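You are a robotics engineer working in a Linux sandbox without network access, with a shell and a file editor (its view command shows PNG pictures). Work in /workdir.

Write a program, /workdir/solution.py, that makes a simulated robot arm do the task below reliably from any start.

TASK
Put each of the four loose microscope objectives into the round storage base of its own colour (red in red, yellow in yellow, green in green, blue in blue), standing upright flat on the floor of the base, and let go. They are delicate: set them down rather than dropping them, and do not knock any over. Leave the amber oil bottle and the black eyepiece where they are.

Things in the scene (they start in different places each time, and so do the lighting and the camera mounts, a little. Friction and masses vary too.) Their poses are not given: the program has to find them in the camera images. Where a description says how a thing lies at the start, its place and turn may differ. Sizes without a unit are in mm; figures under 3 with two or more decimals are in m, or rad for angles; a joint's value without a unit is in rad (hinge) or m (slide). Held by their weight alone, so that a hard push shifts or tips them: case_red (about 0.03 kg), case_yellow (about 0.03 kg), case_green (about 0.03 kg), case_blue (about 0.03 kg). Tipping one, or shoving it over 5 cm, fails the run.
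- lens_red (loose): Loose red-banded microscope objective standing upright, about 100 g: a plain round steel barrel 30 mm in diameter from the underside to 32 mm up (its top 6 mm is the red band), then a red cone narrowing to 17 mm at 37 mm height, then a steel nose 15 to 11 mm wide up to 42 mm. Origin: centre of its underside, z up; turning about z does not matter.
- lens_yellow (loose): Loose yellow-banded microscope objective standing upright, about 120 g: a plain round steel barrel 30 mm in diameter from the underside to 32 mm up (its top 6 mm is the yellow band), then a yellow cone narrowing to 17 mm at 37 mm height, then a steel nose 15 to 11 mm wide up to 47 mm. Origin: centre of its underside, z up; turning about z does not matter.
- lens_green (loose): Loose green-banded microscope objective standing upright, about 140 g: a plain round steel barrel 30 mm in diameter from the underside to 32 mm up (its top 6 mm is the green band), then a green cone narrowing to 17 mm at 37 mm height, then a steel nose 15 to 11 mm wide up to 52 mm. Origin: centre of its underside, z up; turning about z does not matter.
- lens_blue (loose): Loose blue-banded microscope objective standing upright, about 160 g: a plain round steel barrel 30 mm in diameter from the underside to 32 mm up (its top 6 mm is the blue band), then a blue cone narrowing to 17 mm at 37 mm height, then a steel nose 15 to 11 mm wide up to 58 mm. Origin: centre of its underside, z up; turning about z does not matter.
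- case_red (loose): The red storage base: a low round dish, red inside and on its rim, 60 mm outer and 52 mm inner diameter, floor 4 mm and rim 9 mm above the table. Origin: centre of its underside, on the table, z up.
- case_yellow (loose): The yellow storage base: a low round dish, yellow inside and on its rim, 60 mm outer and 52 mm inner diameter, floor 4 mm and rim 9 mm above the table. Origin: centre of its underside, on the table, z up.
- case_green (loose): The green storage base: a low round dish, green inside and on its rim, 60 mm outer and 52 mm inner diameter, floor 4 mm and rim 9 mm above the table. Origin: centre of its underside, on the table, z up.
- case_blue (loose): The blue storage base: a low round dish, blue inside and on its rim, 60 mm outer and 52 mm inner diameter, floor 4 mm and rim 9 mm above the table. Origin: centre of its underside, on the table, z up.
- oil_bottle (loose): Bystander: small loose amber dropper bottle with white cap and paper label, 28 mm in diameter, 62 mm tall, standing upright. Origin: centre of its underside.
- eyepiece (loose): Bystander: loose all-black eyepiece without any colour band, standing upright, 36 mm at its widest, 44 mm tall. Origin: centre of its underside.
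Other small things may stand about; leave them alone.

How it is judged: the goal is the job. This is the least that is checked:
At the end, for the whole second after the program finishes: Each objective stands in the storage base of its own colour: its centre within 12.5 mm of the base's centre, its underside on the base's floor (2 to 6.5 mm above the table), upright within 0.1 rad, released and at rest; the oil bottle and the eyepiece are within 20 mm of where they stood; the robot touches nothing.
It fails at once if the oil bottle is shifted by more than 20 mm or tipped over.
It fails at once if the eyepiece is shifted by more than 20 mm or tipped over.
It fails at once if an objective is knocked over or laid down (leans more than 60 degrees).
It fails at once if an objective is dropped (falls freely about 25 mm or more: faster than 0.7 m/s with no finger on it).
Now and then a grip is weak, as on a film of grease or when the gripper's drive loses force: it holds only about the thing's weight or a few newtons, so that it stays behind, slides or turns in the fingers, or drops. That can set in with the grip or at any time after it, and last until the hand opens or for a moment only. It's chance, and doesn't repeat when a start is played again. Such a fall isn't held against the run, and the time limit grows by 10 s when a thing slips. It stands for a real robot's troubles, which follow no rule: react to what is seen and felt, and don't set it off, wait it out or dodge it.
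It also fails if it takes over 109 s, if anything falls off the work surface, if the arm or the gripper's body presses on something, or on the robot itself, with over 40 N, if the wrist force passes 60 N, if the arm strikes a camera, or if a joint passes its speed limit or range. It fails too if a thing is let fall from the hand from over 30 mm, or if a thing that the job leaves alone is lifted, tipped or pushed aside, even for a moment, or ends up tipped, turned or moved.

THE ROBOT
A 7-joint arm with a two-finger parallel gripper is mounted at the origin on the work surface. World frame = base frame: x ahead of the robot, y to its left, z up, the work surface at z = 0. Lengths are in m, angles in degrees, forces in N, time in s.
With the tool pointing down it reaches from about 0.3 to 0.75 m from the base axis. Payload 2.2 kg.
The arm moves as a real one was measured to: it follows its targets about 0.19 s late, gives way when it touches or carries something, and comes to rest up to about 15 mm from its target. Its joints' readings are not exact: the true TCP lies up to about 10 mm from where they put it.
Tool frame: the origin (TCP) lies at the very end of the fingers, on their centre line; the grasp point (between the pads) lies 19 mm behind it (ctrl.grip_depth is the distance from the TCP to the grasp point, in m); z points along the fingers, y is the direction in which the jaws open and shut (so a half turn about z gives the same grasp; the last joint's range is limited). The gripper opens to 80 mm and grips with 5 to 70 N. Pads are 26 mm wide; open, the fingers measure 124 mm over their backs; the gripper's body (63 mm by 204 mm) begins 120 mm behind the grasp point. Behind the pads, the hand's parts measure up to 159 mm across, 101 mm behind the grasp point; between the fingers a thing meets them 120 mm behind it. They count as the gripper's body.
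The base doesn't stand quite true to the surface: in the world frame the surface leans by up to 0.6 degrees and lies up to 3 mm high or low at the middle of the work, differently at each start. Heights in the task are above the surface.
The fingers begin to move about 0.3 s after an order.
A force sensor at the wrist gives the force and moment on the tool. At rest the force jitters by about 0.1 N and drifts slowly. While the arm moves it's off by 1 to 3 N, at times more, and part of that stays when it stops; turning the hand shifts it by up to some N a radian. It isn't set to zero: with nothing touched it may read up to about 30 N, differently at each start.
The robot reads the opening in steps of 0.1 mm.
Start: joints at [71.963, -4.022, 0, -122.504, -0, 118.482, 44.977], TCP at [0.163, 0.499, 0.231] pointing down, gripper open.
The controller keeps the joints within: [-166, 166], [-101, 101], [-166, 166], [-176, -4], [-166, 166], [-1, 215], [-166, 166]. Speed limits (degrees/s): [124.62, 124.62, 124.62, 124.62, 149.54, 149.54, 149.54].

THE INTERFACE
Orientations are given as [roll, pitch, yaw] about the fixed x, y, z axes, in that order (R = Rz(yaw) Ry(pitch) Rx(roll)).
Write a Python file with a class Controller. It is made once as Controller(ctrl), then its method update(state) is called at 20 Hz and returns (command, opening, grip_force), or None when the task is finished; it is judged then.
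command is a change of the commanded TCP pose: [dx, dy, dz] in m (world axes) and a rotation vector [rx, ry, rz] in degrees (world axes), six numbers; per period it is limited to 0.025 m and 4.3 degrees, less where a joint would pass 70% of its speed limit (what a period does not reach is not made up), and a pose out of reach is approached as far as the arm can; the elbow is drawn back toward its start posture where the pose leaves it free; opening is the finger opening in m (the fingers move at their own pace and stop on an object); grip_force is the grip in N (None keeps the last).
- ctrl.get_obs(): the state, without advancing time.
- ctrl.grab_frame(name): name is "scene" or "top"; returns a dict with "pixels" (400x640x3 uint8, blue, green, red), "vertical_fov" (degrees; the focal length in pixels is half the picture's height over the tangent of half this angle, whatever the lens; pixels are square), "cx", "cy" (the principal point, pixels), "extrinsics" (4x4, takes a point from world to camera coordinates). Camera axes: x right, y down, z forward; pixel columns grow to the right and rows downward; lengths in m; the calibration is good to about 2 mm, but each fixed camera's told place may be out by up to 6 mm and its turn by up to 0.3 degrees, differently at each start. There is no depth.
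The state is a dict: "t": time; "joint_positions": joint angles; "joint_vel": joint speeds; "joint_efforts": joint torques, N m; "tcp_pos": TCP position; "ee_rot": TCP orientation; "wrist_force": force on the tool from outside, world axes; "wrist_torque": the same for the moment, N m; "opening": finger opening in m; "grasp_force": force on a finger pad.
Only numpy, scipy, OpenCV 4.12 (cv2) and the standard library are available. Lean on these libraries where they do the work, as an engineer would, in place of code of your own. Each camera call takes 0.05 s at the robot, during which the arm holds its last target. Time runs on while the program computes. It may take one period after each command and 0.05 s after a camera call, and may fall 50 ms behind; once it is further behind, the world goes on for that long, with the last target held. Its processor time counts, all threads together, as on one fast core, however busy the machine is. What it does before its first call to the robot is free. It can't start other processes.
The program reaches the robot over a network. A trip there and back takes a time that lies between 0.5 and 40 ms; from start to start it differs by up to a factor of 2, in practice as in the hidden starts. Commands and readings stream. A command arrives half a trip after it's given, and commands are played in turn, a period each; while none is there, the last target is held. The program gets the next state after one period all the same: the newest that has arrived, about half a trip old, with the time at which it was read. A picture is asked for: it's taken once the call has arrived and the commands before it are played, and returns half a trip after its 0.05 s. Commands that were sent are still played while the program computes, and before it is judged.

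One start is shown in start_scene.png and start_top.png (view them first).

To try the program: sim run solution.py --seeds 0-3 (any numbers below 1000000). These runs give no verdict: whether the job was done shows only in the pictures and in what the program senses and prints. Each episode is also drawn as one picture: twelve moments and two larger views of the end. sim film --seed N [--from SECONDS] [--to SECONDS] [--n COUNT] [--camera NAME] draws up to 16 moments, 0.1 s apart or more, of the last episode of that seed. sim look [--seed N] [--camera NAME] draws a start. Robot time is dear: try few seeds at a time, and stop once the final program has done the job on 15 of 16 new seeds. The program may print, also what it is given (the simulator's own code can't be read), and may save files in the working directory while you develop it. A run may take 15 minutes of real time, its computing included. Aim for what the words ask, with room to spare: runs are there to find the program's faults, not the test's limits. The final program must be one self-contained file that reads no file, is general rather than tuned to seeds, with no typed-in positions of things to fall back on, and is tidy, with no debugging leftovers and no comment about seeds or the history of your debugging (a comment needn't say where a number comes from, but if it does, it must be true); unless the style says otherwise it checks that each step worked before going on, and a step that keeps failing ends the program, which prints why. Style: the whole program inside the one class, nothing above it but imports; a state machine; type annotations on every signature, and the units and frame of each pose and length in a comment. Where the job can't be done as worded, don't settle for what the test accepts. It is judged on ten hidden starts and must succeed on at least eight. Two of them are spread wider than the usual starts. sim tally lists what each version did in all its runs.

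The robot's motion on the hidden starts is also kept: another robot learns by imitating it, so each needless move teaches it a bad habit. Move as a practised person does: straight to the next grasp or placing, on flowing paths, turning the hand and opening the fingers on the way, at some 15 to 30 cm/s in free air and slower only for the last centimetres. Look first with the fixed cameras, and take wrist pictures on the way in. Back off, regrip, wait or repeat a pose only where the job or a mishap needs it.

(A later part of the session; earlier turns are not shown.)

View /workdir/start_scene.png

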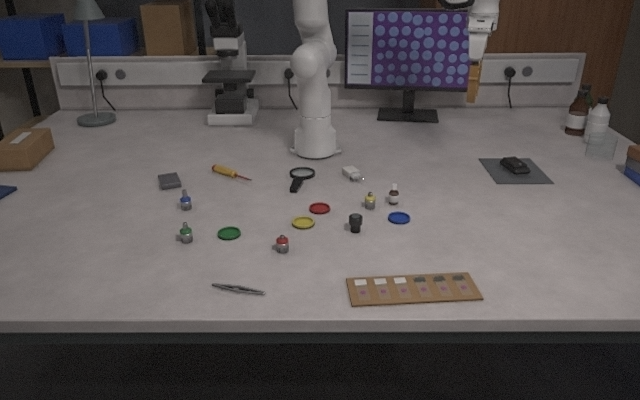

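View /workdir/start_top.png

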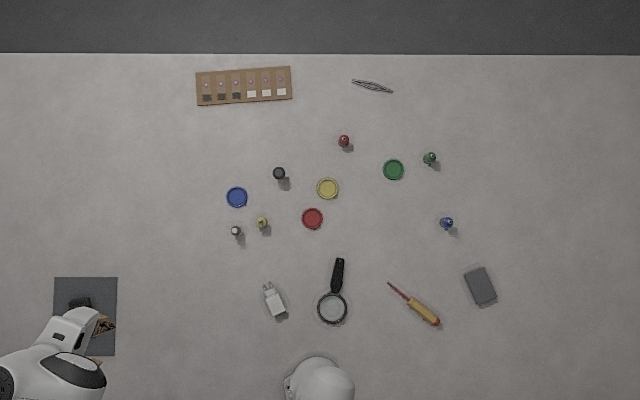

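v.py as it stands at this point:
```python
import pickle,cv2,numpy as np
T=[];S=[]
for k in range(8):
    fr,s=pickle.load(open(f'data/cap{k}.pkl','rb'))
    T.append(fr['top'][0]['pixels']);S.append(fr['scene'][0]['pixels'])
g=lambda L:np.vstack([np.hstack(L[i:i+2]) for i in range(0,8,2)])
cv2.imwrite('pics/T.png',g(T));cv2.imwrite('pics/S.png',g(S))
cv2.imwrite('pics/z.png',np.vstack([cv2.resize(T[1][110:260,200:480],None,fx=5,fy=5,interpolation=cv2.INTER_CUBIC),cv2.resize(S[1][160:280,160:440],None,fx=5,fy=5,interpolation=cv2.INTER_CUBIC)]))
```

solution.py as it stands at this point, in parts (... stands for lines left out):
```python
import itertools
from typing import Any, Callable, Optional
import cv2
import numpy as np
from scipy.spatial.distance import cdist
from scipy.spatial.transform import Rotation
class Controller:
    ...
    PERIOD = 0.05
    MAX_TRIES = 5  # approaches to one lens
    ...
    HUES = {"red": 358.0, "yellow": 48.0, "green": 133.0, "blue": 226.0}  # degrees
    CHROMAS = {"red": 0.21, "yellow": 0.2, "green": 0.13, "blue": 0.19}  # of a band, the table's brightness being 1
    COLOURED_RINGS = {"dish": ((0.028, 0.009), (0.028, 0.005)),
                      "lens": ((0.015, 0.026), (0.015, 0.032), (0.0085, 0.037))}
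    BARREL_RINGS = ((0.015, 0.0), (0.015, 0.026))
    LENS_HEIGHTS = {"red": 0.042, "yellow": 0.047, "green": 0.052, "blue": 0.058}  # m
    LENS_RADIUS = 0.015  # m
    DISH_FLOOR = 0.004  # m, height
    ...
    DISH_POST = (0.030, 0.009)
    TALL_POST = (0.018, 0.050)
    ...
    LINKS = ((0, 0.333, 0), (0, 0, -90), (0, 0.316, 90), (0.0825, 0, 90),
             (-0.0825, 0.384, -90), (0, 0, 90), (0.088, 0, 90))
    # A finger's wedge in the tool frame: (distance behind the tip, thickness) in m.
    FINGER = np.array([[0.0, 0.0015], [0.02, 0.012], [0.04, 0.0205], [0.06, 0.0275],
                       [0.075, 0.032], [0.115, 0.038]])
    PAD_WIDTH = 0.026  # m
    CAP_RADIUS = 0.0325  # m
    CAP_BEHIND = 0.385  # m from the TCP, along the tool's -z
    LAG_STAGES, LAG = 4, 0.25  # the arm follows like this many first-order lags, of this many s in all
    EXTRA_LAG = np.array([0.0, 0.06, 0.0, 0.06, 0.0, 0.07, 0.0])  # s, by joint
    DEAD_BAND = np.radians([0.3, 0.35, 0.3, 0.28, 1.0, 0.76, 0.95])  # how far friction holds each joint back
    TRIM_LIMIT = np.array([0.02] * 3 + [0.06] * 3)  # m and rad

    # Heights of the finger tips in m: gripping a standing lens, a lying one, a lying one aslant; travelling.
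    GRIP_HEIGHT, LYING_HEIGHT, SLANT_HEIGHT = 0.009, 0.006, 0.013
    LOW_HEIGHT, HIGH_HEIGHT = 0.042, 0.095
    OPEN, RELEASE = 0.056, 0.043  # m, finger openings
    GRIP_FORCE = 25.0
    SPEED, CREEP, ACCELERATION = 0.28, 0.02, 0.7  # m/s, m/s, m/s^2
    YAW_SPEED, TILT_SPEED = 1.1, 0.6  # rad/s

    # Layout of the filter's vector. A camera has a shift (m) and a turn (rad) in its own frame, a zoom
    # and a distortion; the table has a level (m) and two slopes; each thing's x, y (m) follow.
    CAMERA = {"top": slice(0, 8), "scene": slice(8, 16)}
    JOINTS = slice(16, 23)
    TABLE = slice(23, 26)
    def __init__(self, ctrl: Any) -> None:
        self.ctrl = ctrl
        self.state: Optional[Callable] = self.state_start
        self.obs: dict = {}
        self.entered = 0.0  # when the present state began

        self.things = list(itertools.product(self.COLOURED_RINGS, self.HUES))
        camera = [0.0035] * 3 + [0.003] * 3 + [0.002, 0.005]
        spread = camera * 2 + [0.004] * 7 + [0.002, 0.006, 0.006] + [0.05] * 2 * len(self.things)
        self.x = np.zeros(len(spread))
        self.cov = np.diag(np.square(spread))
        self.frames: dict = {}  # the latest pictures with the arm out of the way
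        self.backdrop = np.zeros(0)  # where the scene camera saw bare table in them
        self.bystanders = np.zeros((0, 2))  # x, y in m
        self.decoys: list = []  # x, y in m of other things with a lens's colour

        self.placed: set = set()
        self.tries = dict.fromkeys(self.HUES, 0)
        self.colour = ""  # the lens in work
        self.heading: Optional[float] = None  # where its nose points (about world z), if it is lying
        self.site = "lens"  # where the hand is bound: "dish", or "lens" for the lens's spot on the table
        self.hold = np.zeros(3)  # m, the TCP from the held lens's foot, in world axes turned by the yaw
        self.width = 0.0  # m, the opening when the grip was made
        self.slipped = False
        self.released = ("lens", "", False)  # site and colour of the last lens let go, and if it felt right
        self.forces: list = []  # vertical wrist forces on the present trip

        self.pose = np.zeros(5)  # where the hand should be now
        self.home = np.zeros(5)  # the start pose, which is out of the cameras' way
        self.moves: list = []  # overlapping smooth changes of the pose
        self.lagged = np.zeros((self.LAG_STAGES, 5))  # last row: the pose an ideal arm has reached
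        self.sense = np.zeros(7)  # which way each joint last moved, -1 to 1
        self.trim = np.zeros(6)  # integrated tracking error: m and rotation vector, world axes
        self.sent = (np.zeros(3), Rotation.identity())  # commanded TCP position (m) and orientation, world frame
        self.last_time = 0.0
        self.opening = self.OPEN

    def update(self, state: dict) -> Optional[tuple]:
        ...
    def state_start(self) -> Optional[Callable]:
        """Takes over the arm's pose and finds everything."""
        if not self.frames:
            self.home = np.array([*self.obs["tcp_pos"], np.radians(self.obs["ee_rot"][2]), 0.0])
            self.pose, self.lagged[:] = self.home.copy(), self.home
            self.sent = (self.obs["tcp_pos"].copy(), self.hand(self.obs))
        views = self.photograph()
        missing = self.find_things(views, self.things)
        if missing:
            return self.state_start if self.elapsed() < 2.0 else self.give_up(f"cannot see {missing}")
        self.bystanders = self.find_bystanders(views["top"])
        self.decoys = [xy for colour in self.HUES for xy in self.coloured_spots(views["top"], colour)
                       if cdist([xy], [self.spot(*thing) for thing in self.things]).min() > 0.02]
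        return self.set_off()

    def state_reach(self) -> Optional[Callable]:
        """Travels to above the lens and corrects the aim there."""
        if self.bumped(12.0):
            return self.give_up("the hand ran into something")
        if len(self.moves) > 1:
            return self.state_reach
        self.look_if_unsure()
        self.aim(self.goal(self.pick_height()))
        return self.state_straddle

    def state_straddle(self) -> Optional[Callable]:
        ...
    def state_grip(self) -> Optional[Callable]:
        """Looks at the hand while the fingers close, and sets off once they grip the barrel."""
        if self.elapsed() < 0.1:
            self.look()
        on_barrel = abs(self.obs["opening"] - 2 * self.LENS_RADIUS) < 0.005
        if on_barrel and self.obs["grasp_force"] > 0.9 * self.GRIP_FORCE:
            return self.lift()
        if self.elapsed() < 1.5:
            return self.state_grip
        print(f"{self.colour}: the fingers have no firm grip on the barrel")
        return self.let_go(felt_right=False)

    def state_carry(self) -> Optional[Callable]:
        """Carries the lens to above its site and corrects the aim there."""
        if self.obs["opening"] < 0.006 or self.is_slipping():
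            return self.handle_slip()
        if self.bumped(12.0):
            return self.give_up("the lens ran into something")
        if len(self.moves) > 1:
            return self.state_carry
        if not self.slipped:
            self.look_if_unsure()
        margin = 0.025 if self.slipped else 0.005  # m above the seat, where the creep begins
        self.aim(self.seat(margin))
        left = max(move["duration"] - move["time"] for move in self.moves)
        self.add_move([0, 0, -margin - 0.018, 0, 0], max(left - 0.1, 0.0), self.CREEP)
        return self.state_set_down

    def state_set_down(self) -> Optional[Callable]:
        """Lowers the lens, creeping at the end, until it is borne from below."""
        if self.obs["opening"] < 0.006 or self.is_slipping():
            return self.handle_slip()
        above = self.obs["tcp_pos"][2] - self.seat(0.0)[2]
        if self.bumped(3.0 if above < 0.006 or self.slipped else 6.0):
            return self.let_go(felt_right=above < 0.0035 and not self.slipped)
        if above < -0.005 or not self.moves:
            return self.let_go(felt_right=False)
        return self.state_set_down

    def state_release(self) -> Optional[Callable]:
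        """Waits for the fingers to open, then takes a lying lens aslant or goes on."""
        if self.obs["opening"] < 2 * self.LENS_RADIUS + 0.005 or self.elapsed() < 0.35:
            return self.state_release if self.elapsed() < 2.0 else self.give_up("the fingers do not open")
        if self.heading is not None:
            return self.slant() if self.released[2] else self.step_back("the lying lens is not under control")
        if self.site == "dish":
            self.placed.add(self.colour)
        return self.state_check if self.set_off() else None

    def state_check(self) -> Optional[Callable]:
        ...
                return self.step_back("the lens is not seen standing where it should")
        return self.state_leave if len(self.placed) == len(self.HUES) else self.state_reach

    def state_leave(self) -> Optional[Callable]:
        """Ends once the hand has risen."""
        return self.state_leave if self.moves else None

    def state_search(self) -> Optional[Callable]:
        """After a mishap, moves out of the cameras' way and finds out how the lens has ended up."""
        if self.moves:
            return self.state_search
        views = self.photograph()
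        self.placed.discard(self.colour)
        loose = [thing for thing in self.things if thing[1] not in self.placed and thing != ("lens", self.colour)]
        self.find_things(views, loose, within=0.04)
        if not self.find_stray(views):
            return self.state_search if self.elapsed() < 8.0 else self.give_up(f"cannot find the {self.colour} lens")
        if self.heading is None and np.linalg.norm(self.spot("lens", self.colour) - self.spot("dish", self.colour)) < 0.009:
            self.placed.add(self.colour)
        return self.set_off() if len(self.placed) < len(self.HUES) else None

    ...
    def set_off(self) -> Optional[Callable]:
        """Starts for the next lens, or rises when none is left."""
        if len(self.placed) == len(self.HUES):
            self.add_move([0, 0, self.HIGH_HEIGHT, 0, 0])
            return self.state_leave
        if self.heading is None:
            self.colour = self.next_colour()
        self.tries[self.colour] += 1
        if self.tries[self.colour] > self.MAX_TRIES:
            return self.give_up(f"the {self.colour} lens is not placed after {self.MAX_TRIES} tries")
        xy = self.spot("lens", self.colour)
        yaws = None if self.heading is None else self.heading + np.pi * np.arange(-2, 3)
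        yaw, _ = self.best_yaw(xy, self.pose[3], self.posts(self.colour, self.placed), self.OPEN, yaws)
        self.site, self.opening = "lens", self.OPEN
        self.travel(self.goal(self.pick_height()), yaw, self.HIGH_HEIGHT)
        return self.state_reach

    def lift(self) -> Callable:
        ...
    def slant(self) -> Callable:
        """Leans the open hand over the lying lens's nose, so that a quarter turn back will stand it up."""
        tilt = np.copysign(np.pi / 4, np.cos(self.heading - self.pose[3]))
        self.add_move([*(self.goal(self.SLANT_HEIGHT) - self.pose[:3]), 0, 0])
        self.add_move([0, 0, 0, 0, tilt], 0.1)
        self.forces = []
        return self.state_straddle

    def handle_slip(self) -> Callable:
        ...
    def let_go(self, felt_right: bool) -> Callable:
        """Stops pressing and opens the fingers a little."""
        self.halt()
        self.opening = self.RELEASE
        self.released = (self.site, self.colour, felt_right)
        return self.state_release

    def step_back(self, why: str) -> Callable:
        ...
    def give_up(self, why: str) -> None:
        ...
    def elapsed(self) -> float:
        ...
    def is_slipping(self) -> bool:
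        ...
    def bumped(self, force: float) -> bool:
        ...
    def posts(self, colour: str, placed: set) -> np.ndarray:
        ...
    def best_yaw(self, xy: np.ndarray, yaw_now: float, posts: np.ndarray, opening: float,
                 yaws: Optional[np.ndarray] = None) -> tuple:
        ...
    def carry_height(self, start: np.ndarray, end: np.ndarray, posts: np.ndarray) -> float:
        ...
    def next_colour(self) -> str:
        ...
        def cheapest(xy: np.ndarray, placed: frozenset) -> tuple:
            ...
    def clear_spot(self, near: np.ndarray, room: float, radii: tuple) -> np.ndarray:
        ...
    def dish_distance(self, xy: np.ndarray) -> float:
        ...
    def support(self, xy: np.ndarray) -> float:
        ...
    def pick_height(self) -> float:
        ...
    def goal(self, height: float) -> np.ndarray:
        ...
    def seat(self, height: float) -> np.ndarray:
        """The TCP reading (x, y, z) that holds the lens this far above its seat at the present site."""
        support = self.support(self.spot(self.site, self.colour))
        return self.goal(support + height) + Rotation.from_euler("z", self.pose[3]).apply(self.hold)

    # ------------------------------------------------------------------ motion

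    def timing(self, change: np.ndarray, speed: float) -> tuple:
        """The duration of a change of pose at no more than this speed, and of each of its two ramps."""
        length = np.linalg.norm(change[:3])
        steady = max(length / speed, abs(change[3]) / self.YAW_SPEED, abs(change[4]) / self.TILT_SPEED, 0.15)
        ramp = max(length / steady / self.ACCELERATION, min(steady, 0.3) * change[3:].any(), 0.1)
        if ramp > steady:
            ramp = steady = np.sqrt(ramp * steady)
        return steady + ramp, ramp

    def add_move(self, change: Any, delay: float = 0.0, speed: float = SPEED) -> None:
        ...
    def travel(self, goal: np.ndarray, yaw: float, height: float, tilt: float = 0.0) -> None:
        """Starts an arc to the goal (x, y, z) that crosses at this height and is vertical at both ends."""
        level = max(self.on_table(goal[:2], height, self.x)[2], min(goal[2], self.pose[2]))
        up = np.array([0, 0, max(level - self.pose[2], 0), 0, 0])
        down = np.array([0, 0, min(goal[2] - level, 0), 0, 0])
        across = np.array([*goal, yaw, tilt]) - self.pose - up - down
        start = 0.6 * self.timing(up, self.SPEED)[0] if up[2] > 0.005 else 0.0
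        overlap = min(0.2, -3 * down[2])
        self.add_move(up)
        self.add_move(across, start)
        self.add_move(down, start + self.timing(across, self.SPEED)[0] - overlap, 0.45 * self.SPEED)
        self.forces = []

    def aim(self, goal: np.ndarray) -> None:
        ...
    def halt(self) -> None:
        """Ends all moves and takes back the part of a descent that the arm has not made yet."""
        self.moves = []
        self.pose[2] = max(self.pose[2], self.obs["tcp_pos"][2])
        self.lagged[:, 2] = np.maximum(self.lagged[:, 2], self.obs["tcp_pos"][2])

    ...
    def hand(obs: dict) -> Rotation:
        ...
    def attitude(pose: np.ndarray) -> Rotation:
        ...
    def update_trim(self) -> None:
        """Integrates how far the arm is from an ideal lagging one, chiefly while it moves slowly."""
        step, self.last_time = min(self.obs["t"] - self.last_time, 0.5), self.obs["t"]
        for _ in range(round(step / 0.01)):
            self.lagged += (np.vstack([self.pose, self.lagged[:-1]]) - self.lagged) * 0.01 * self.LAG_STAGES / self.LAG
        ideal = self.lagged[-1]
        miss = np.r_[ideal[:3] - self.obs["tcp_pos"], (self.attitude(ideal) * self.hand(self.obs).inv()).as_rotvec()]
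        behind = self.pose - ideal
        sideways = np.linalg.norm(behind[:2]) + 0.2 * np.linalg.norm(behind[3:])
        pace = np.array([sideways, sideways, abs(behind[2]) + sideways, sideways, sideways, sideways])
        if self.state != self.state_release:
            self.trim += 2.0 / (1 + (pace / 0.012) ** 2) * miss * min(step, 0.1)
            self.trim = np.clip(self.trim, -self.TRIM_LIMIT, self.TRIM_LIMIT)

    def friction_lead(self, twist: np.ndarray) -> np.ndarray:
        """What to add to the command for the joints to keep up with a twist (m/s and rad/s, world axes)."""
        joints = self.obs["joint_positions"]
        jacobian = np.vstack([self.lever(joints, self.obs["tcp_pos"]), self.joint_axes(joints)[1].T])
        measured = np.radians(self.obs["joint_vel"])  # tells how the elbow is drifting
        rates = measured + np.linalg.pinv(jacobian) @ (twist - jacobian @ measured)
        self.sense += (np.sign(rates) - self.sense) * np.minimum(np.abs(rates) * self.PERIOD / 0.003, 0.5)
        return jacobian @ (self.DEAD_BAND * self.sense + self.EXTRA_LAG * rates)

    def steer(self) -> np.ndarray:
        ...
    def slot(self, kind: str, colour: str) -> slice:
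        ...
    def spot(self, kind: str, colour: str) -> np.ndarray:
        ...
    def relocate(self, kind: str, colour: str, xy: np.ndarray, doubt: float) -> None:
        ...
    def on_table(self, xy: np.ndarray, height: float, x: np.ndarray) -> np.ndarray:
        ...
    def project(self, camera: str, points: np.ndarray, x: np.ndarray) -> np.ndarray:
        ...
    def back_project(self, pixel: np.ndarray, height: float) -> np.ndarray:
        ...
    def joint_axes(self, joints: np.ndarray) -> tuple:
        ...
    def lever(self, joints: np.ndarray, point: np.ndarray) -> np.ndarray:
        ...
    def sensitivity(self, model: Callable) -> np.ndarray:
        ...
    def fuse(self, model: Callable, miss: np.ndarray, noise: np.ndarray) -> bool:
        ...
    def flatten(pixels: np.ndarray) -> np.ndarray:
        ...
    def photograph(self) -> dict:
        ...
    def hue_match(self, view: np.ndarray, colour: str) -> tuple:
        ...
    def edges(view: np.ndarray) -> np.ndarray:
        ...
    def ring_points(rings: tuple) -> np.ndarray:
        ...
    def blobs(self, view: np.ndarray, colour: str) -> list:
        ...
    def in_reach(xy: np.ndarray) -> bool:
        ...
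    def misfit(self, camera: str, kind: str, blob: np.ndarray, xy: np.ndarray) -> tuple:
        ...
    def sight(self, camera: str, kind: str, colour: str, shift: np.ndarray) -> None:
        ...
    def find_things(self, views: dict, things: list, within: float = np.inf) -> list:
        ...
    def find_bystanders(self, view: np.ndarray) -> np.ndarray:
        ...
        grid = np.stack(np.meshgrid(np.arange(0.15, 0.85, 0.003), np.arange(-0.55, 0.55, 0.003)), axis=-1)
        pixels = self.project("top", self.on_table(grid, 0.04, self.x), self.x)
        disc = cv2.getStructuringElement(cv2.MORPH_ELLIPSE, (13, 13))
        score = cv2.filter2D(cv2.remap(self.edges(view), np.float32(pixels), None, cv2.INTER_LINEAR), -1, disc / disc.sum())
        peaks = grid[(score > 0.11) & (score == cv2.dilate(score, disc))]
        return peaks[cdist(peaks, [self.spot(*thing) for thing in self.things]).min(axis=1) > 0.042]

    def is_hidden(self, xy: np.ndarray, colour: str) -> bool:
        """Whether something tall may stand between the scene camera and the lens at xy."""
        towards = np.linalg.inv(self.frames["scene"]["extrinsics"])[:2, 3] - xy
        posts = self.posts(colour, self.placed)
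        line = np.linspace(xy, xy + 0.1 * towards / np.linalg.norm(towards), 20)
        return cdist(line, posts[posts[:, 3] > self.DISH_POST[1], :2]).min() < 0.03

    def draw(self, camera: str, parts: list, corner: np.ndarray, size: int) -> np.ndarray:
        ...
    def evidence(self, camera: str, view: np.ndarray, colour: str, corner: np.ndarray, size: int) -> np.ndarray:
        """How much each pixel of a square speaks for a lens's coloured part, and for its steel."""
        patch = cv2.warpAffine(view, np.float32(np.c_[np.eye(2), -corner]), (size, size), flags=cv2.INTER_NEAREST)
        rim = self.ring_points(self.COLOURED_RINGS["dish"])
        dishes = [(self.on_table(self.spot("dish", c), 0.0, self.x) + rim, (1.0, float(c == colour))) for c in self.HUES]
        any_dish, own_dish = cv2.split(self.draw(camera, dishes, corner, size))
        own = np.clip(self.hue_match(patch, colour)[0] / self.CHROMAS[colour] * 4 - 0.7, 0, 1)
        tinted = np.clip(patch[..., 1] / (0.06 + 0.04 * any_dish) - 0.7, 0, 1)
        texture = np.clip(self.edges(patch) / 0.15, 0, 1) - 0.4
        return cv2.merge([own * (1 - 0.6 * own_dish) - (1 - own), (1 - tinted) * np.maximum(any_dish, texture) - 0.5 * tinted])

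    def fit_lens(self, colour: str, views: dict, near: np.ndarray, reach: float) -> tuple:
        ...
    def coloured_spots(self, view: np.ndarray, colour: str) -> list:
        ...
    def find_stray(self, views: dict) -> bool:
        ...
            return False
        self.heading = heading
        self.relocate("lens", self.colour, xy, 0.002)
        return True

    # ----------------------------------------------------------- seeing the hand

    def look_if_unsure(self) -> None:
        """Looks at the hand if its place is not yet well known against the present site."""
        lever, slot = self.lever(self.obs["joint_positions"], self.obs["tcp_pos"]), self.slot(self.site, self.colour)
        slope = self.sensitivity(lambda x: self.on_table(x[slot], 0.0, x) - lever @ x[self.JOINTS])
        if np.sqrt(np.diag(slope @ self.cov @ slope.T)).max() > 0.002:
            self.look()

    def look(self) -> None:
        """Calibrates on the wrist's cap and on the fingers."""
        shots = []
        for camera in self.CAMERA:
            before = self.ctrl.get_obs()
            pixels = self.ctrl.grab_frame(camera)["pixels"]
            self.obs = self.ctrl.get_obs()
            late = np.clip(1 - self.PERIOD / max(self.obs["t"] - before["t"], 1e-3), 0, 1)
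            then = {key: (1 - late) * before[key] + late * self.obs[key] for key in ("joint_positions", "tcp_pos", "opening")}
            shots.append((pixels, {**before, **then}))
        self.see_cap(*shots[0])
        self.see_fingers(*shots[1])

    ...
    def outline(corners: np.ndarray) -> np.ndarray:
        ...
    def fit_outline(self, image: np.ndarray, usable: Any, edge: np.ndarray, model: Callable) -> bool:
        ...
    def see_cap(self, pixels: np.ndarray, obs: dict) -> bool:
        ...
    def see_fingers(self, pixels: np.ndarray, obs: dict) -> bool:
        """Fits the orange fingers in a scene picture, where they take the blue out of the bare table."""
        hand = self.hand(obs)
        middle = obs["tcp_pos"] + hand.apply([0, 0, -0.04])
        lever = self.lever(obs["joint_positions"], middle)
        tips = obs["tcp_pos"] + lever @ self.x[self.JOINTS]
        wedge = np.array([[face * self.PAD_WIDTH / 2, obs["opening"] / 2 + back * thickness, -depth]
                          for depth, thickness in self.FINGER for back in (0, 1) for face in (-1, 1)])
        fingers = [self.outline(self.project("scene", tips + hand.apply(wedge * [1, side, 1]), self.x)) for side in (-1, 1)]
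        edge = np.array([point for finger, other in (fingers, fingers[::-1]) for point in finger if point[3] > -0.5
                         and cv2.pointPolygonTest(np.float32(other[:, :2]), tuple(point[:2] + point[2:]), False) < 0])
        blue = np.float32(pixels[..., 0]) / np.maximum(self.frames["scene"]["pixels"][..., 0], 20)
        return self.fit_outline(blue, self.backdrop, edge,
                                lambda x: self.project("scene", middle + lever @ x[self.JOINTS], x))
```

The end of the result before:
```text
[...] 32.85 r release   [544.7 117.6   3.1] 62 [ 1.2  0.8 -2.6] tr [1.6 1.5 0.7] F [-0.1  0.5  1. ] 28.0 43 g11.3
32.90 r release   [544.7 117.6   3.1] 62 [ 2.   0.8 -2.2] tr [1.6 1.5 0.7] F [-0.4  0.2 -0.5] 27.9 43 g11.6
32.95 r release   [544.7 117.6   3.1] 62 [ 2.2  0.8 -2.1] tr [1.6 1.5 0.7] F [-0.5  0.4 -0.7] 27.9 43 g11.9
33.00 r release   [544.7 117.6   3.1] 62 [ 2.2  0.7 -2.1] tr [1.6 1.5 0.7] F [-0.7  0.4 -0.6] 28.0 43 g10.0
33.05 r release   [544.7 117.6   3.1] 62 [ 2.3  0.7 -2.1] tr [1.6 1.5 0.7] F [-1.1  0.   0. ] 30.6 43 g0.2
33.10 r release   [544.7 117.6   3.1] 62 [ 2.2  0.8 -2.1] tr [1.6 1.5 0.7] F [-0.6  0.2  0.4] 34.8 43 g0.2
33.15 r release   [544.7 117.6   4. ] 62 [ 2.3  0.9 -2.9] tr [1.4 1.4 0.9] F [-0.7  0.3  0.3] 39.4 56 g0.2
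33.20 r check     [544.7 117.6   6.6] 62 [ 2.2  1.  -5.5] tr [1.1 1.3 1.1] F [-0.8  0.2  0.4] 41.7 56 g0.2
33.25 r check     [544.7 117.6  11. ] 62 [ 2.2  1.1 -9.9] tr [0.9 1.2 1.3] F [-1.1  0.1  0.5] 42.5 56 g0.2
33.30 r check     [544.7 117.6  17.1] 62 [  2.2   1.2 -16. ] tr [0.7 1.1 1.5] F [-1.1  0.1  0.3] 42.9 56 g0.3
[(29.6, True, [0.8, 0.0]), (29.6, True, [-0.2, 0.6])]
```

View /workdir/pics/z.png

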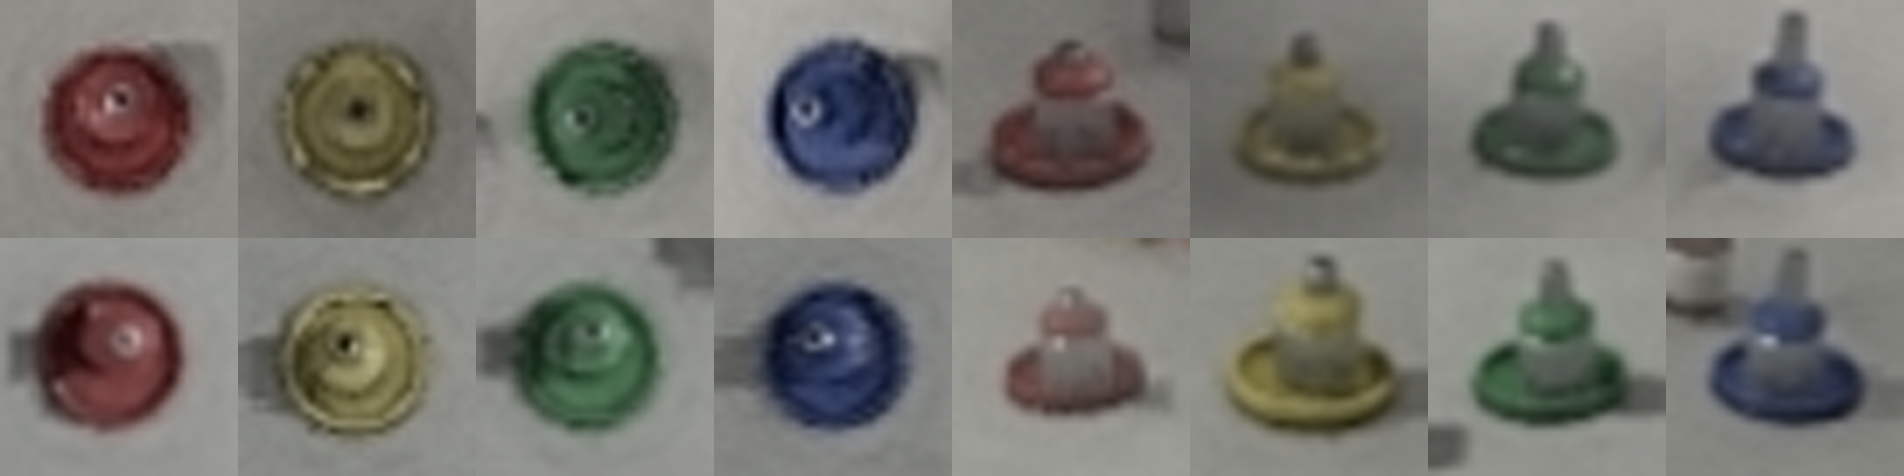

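```bash
cd /workdir; cat > ov.py <<'E'
import pickle,sys,numpy as np,cv2
from solution import Controller
class C(Controller):
    def fit_outline(s,im,us,edge,model):s.edge=edge;s.im=im;return super().fit_outline(im,us,edge,model)
    def fuse(s,m,miss,noise):s.miss=miss;s.noise=noise;return True
    def get(s):pass
class F:
    def grab_frame(s,n):return s.f[n]
L=[]
for p in sys.argv[1:]:
    d=pickle.load(open(p,'rb'));f=F();f.f={n:fr for n,fr,a,b in d['pics'][:2]};c=C(f);c.photograph()
    for n,px,o,x,cov in d['hs']:
        if n!='scene':continue
        c.x=d['x'];c.see_fingers(px,o)
        u=c.edge[:,:2].mean(0).astype(int)-32;im=cv2.resize(px[u[1]:u[1]+66,u[0]:u[0]+66],None,fx=6,fy=6,interpolation=2);im=cv2.convertScaleAbs(im,alpha=1.4)
        for q in c.edge[:,:2]+c.miss:cv2.circle(im,tuple(((q-u+.5)*6).astype(int)),1,(0,255,0),-1)
        cv2.putText(im,f"{o['t']:.1f} {c.miss.round(1)} {np.sqrt(np.diag(c.noise)).round(1)}",(5,20),0,.6,(0,0,255),2);L.append(im)
L=L[:25];L+=[L[0]*0]*(-len(L)%5)
cv2.imwrite('pics/z.png',np.vstack([np.hstack(L[i:i+5]) for i in range(0,len(L),5)]))
E
python3 ov.py runs/26826* runs/26807*
cat > id2.py <<'E'
import pickle,sys,numpy as np
from solution import Controller
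np.set_printoptions(linewidth=220,suppress=True,precision=3)
c=Controller(None)
for p in sys.argv[1:]:
    log=pickle.load(open(p,'rb'))['log'];t=np.array([l[0]['t'] for l in log])
    v=np.radians([l[0]['joint_vel'] for l in log]);a=np.gradient(v,t,axis=0);z=np.tile(log[0][2],(4,1));A=[];B=[];T=[]
    for i in range(1,len(t)):
        l=log[i]
        for _ in range(round((t[i]-t[i-1])/.01)): z+=(np.vstack([log[i-1][2],z[:-1]])-z)*.16
        if l[1] in('state_release','state_set_down'):continue
        o,ax=c.joint_axes(l[0]['joint_positions']);J=np.vstack([np.cross(ax,l[0]['tcp_pos']-o).T,ax.T*.3])
        e=np.r_[z[-1,:3]-l[0]['tcp_pos'],.3*(c.attitude(z[-1])*c.hand(l[0]).inv()).as_rotvec()]
        A.append(np.hstack([J*v[i],J*np.tanh(v[i]/.02),J*a[i],J]));B.append(e+l[3]*[1,1,1,.3,.3,.3]);T.append(e[:3])
    A=np.vstack(A);B=np.concatenate(B);x=np.linalg.lstsq(np.vstack([A,.02*np.eye(28)]),np.r_[B,np.zeros(28)],rcond=None)[0]
    print(p,'err std',np.std(T,0)*1000,'min',np.min(T,0)*1000,'max',np.max(T,0)*1000,np.std(B)*1000,np.std(B-A@x)*1000,'\n tau',x[:7],'\n dead',np.degrees(x[7:14]),'\n acc',x[14:21]*10,'\n off',np.degrees(x[21:]))
E
python3 id2.py runs/*
```

View /workdir/pics/z.png

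```text
runs/26262_9868.pkl err std [5.372 4.282 4.571] min [-17.14  -12.138 -11.887] max [ 9.714 11.296 13.925] 5.272812290284307 2.9304534759913783 
 tau [-0.043  0.084 -0.028  0.072 -0.005  0.095 -0.016] 
 dead [ 0.114 -0.049  0.184  0.094  0.937  0.868  0.898] 
 acc [0.106 0.083 0.05  0.056 0.001 0.049 0.048] 
 off [ 0.597 -0.452 -0.567 -0.417 -0.041 -0.086  0.469]
runs/26279_5317.pkl err std [5.558 4.195 3.767] min [-12.635 -10.65   -8.311] max [14.925  9.722 13.19 ] 5.315501363293727 2.970763417894312 
 tau [-0.008  0.077 -0.022  0.056 -0.049  0.092 -0.018] 
 dead [-0.095  0.022  0.036  0.24   1.094  0.871  0.903] 
 acc [ 0.103  0.065  0.042  0.048 -0.036  0.045  0.046] 
 off [-0.234 -0.563  0.262 -0.576  0.167  0.086  0.055]
runs/26807_5317.pkl err std [4.609 6.126 5.282] min [-15.102 -13.195 -17.778] max [ 7.967 15.009  9.42 ] 4.737666813347536 2.710290821552661 
 tau [-0.03   0.007 -0.048  0.001 -0.046 -0.005 -0.033] 
 dead [-0.074 -0.153  0.044 -0.018  0.389  0.292  0.458] 
 acc [0.092 0.087 0.061 0.071 0.04  0.052 0.05 ] 
 off [-0.056 -0.702  0.042 -0.505  0.334 -0.121 -0.152]
runs/26826_3369.pkl err std [4.142 4.169 4.984] min [-13.283 -10.847 -15.903] max [10.155 13.2   11.889] 4.0331134750457345 2.692256316646665 
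 tau [-0.024  0.015 -0.02   0.008 -0.025  0.018 -0.006] 
 dead [ 0.011 -0.146 -0.012  0.05   0.128  0.021  0.09 ] 
 acc [0.075 0.09  0.059 0.072 0.055 0.059 0.049] 
 off [ 0.336 -0.659 -0.271 -0.405  0.194 -0.202  0.119]
```

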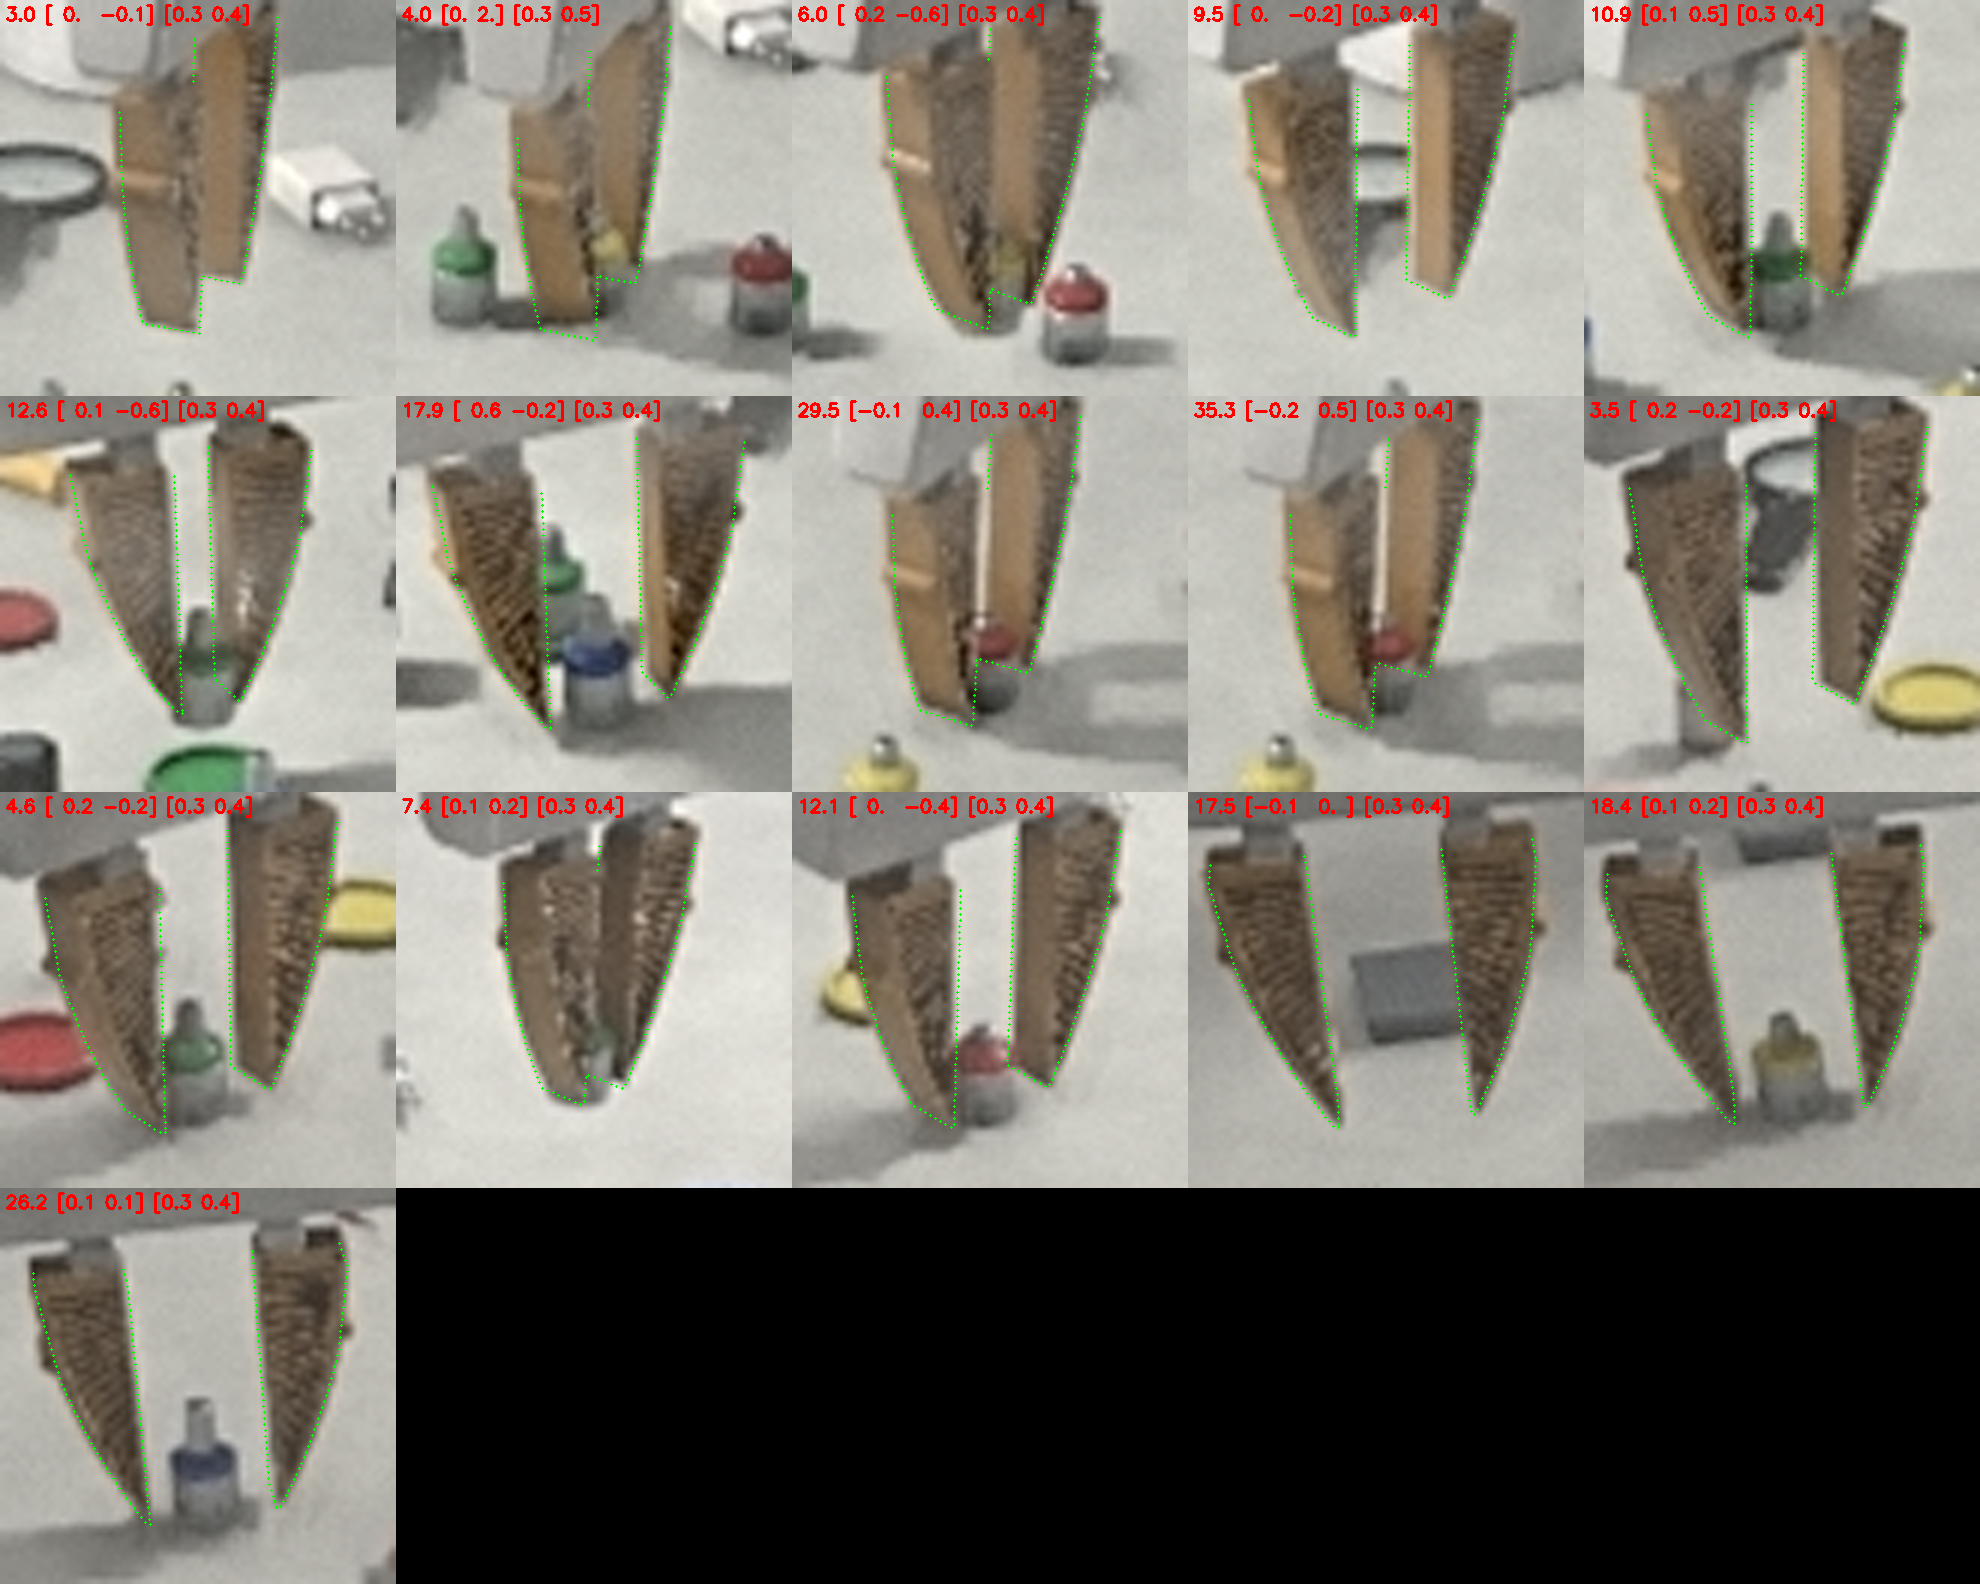

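```bash
cd /workdir; cp solution.py v2.py; python3 - <<'E'
s=open('solution.py').read()
def rep(a,b):
    global s
    assert s.count(a)==1,(s.count(a),a)
    s=s.replace(a,b)
def cut(a,b,new):
    global s
    i=s.index(a);j=s.index(b,i);s=s[:i]+new+s[j:]
rep("    LAG_STAGES, LAG = 4, 0.25  # the arm follows like this many first-order lags, of this many s in all\n","    LAG = 0.24  # s from a command to the reading that shows it\n")
rep("    SPEED, CREEP, ACCELERATION = 0.28, 0.02, 0.7  # m/s, m/s, m/s^2\n","    # Paces, as (speed in m/s, acceleration in m/s^2).\n    BRISK, DESCENT, CREEP = (0.28, 0.6), (0.17, 0.35), (0.02, 0.2)\n")
rep("        self.lagged = np.zeros((self.LAG_STAGES, 5))  # last row: the pose an ideal arm has reached\n","        self.history: list = []  # (time, pose) of the latest commands\n")
rep("        self.last_time = 0.0\n","")
rep("self.pose, self.lagged[:] = self.home.copy(), self.home","self.pose = self.home.copy()")
rep("        self.lagged[:, 2] = np.maximum(self.lagged[:, 2], self.obs[\"tcp_pos\"][2])\n","        self.history = []\n")
cut("        step, self.last_time =","        miss = np.r_[ideal",'''        self.history = self.history[-10:] + [(self.obs["t"], self.pose.copy())]
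        times, poses = zip(*self.history)
        if self.state == self.state_release or times[0] > self.obs["t"] - self.LAG:
            return
        ideal = np.array([np.interp(self.obs["t"] - self.LAG + self.PERIOD / 2, times, part) for part in zip(*poses)])
''')
cut("        if self.state != self.state_release:","    def friction_lead",'''        self.trim += 2.0 / (1 + (pace / 0.015) ** 2) * miss * self.PERIOD
        self.trim = np.clip(self.trim, -self.TRIM_LIMIT, self.TRIM_LIMIT)

''')
rep("how far the arm is from an ideal lagging one","how far the arm is from the pose of a lag ago")
cut("    def timing(","    def aim(",'''    def timing(self, change: np.ndarray, pace: tuple) -> tuple:
        """The duration of a change of pose at a pace, and of each of its two ramps."""
        length, (speed, acceleration) = np.linalg.norm(change[:3]), pace
        steady = max(length / speed, abs(change[3]) / self.YAW_SPEED, abs(change[4]) / self.TILT_SPEED, 0.15)
        ramp = max(length / steady / acceleration, np.abs(change[3:]).max() / steady / 2.5, 0.1)
        if ramp > steady:
            ramp = steady = np.sqrt(ramp * steady)
        return steady + ramp, ramp

    def add_move(self, change: Any, delay: float = 0.0, pace: tuple = BRISK) -> None:
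        """Adds a smooth change of pose that starts after a delay, on top of those under way."""
        change = np.array(change, float)
        duration, ramp = self.timing(change, pace)
        self.moves.append({"change": change, "time": -delay, "done": 0.0, "duration": duration, "ramp": ramp})

    def travel(self, goal: np.ndarray, yaw: float, height: float, tilt: float = 0.0) -> None:
        """Starts an arc to the goal (x, y, z) that crosses at this height and is vertical at both ends."""
        level = max(self.on_table(goal[:2], height, self.x)[2], min(goal[2], self.pose[2]))
        up = np.array([0, 0, max(level - self.pose[2], 0), 0, 0])
        down = np.array([0, 0, min(goal[2] - level, 0), 0, 0])
        across = np.array([*goal, yaw, tilt]) - self.pose - up - down
        start = 0.55 * self.timing(up, self.BRISK)[0] if up[2] > 0.005 else 0.0
        overlap = 0.0 if self.needs_look() else min(0.3, -6 * down[2])
        self.add_move(up)
        self.add_move(across, start)
        self.add_move(down, start + self.timing(across, self.BRISK)[0] - overlap, self.DESCENT)
        self.forces = []

''')
cut("    def look_if_unsure","    def look(",'''    def needs_look(self) -> bool:
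        """Whether the hand has not yet been seen anywhere near the present site."""
        site = self.spot(self.site, self.colour)
        return all(np.linalg.norm(site - xy) > 0.2 for xy in self.seen_at)

''')
rep('''    def look(self) -> None:
        """Calibrates on the wrist's cap and on the fingers."""''','''    def look(self) -> np.ndarray:
        """Calibrates on the wrist's cap and on the fingers; returns the scene picture."""''')
rep('''        self.see_cap(*shots[0])
        self.see_fingers(*shots[1])
''','''        if all([self.see_cap(*shots[0]), self.see_fingers(*shots[1])]):
            self.seen_at.append(self.obs["tcp_pos"][:2])
        return shots[1][0]
''')
rep('''        self.look_if_unsure()
        self.aim(self.goal''','''        if self.needs_look():
            self.look()
        self.aim(self.goal''')
rep('''        if not self.slipped:
            self.look_if_unsure()
        margin = 0.025 if self.slipped else 0.005  # m above the seat, where the creep begins
''','''        if self.needs_look() and not self.slipped:
            self.look()
        margin = min(0.025 if self.slipped else 0.005, self.pose[2] - self.seat(0.0)[2])  # m to creep down
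''')
rep("if above < -0.005 or not self.moves:","if above < (-0.001 if self.slipped else -0.005) or not self.moves:")
rep('''            self.look()
        on_barrel''','''            self.confirm(self.look())
        on_barrel''')
rep('''"""Looks at the hand while the fingers close, and''','''"""Looks about while the fingers close, and''')
rep('''        self.released = ("lens", "", False)  # site and colour of the last lens let go, and if it felt right
''','''        self.unseen: dict = {}  # by colour, lenses let go but not yet seen standing: (site, whether it felt right)
''')
rep("        self.decoys: list","        self.seen_at: list = []  # x, y in m where the hand has been seen\n        self.decoys: list")
rep("self.released = (self.site, self.colour, felt_right)","self.unseen[self.colour] = (self.site, felt_right)")
cut("        if self.heading is not None:\n            return self.slant()","    def state_search",'''        _, felt_right = self.unseen[self.colour]
        if self.heading is not None:
            return self.slant() if felt_right else self.step_back("the lying lens is not under control")
        if self.site == "dish":
            self.placed.add(self.colour)
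            if felt_right and len(self.placed) < len(self.HUES):
                return self.set_off()
        self.add_move([0, 0, self.goal(self.HIGH_HEIGHT)[2] - self.pose[2], 0, 0])
        return self.state_check

    def state_check(self) -> Optional[Callable]:
        """Rises clear after a doubtful or the last release, and checks that what was let go stands."""
        if self.moves:
            return self.state_check
        self.confirm(self.ctrl.grab_frame("scene")["pixels"])
        for colour, (site, felt_right) in self.unseen.items():
            if not (felt_right and site == "dish" and self.is_hidden(colour)):
                self.colour = colour
                return self.step_back("the lens is not seen standing where it should")
        return self.set_off()

''')
rep('''        self.placed.discard(self.colour)
''','''        self.placed.discard(self.colour)
        self.unseen.pop(self.colour, None)
''')
rep("        return self.set_off() if len(self.placed) < len(self.HUES) else None\n",'''        return self.state_check if len(self.placed) == len(self.HUES) and self.unseen else self.set_off()
''')
rep('''"""Starts for the next lens, or rises when none is left."""''','''"""Starts for the next lens, or ends when none is left."""''')
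rep('''            self.add_move([0, 0, self.HIGH_HEIGHT, 0, 0])
            return self.state_leave
''','''            print("All four objectives stand in their bases.")
            return None
''')
rep('''        self.forces = []
        return self.state_straddle''','''        self.forces = []
        del self.unseen[self.colour]
        return self.state_straddle''')
cut("    def is_hidden(","    def draw(",'''    def is_hidden(self, colour: str) -> bool:
        """Whether the hand or something tall may stand between the scene camera and a dish."""
        xy = self.spot("dish", colour)
        towards = np.linalg.inv(self.frames["scene"]["extrinsics"])[:3, 3] - self.on_table(xy, 0.02, self.x)
        line = self.on_table(xy, 0.02, self.x) + np.outer(np.arange(0, 0.6, 0.005), towards / np.linalg.norm(towards))
        posts = self.posts(colour, self.placed)
        by_post = cdist(line[line[:, 2] < 0.075, :2], posts[posts[:, 3] > self.DISH_POST[1], :2]).min() < 0.03
        by_hand = cdist(line[line[:, 2] > self.pose[2] - 0.015, :2], [self.pose[:2]]).min() < 0.11
        return by_post or (by_hand and colour != self.colour)

    def confirm(self, pixels: np.ndarray) -> None:
        """Ticks off the lenses let go that a scene picture shows standing where they were left."""
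        views = {"scene": self.flatten(pixels)} if self.unseen else {}
        for colour, (site, felt_right) in list(self.unseen.items()):
            xy = self.spot(site, colour)
            fit, seen, heading = self.fit_lens(colour, views, xy, 0.012)
            if fit > 0.25 and heading is None and (felt_right or np.linalg.norm(seen - xy) < 0.008):
                del self.unseen[colour]

''')
rep("(0.06 + 0.04 * any_dish)","(0.06 + 0.5 * self.CHROMAS[colour] * any_dish)")
rep("own * (1 - 0.6 * own_dish)","own * (1 - 0.6 * cv2.dilate(own_dish, None))")
cut('        blue = np.float32(pixels','        return self.fit_outline(blue','''        ratio = np.float32(pixels) / np.maximum(self.frames["scene"]["pixels"], 20)
        blue = ratio[..., 0] - 0.5 * ratio[..., 2]  # less red, so that shadows count for less
''')
open('solution.py','w').write(s)
E
sed -i 's/c.see_fingers(px,o)/c.see_fingers(px,o);print(c.miss,end=" ")/' ov.py; python3 ov.py runs/26826* runs/26807*; echo
cat > t3.py <<'E'
import pickle,sys,numpy as np,cv2
from solution import Controller
np.set_printoptions(linewidth=200,suppress=True,precision=0)
for p in sys.argv[1:]:
    d=pickle.load(open(p,'rb'));c=Controller(None);c.x=d['x'];c.frames=d['frames'];v={n:c.flatten(f['pixels']) for n,f in c.frames.items()}
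    first={n:c.flatten(f['pixels']) for n,f,a,b in d['pics'][:2]}
    for col in c.HUES:
        xy=c.spot('dish',col);o=[]
        for vv,r in ((v,.04),({'scene':v['scene']},.012),(first,.04),({'scene':first['scene']},.012)):
            f=c.fit_lens(col,vv,xy,r);o.append(f"{f[0]:.2f} {(f[1]-xy)*1000} {f[2] and round(f[2],1)}")
        print(col,' | '.join(o))
E
python3 t3.py runs/26807* runs/26826*
```

```text
[ 0.    -0.125] [0. 2.] [ 0.25  -0.625] [ 0.    -0.125] [0.  0.5] [ 0.125 -0.375] [ 0.625 -0.125] [-0.125  0.25 ] [-0.25  0.5 ] [ 0.25  -0.125] [ 0.375 -0.25 ] [0.125 0.25 ] [ 0.   -0.25] [0.   0.25] [0.25 0.5 ] [0.125 0.25 ] 
red 0.51 [-2.  2.] None | 0.74 [-4.  1.] None | 0.10 [25. 39.] -2.1 | 0.16 [-4. 11.] 0.0
yellow 0.52 [ 0. -1.] None | 0.68 [-2. -1.] None | 0.03 [ 18. -40.] 1.9 | 0.09 [-2. -7.] 0.0
green 0.52 [ 23. -10.] 1.9 | 0.79 [-1. -1.] None | 0.15 [21. 11.] -1.4 | 0.24 [11.  5.] -1.0
blue 0.46 [3. 1.] None | 0.73 [2. 1.] None | 0.02 [ 29. -40.] 2.3 | 0.08 [11. 11.] 0.0
red 0.52 [4. 4.] None | 0.78 [2. 2.] None | 0.07 [31. 39.] -2.3 | 0.15 [ 9. 11.] 0.5
yellow 0.39 [-10.   4.] None | 0.55 [-11.   4.] None | 0.06 [ 9. 39.] -1.2 | 0.10 [-10.  11.] 0.0
green 0.56 [2. 7.] None | 0.73 [-1.  4.] None | 0.11 [10. 38.] -2.3 | 0.19 [ 0. 11.] -0.5
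blue 0.39 [-1.  0.] None | 0.57 [-3. -1.] None | 0.08 [-40. -29.] 2.1 | 0.13 [ -5. -12.] 0.0
```

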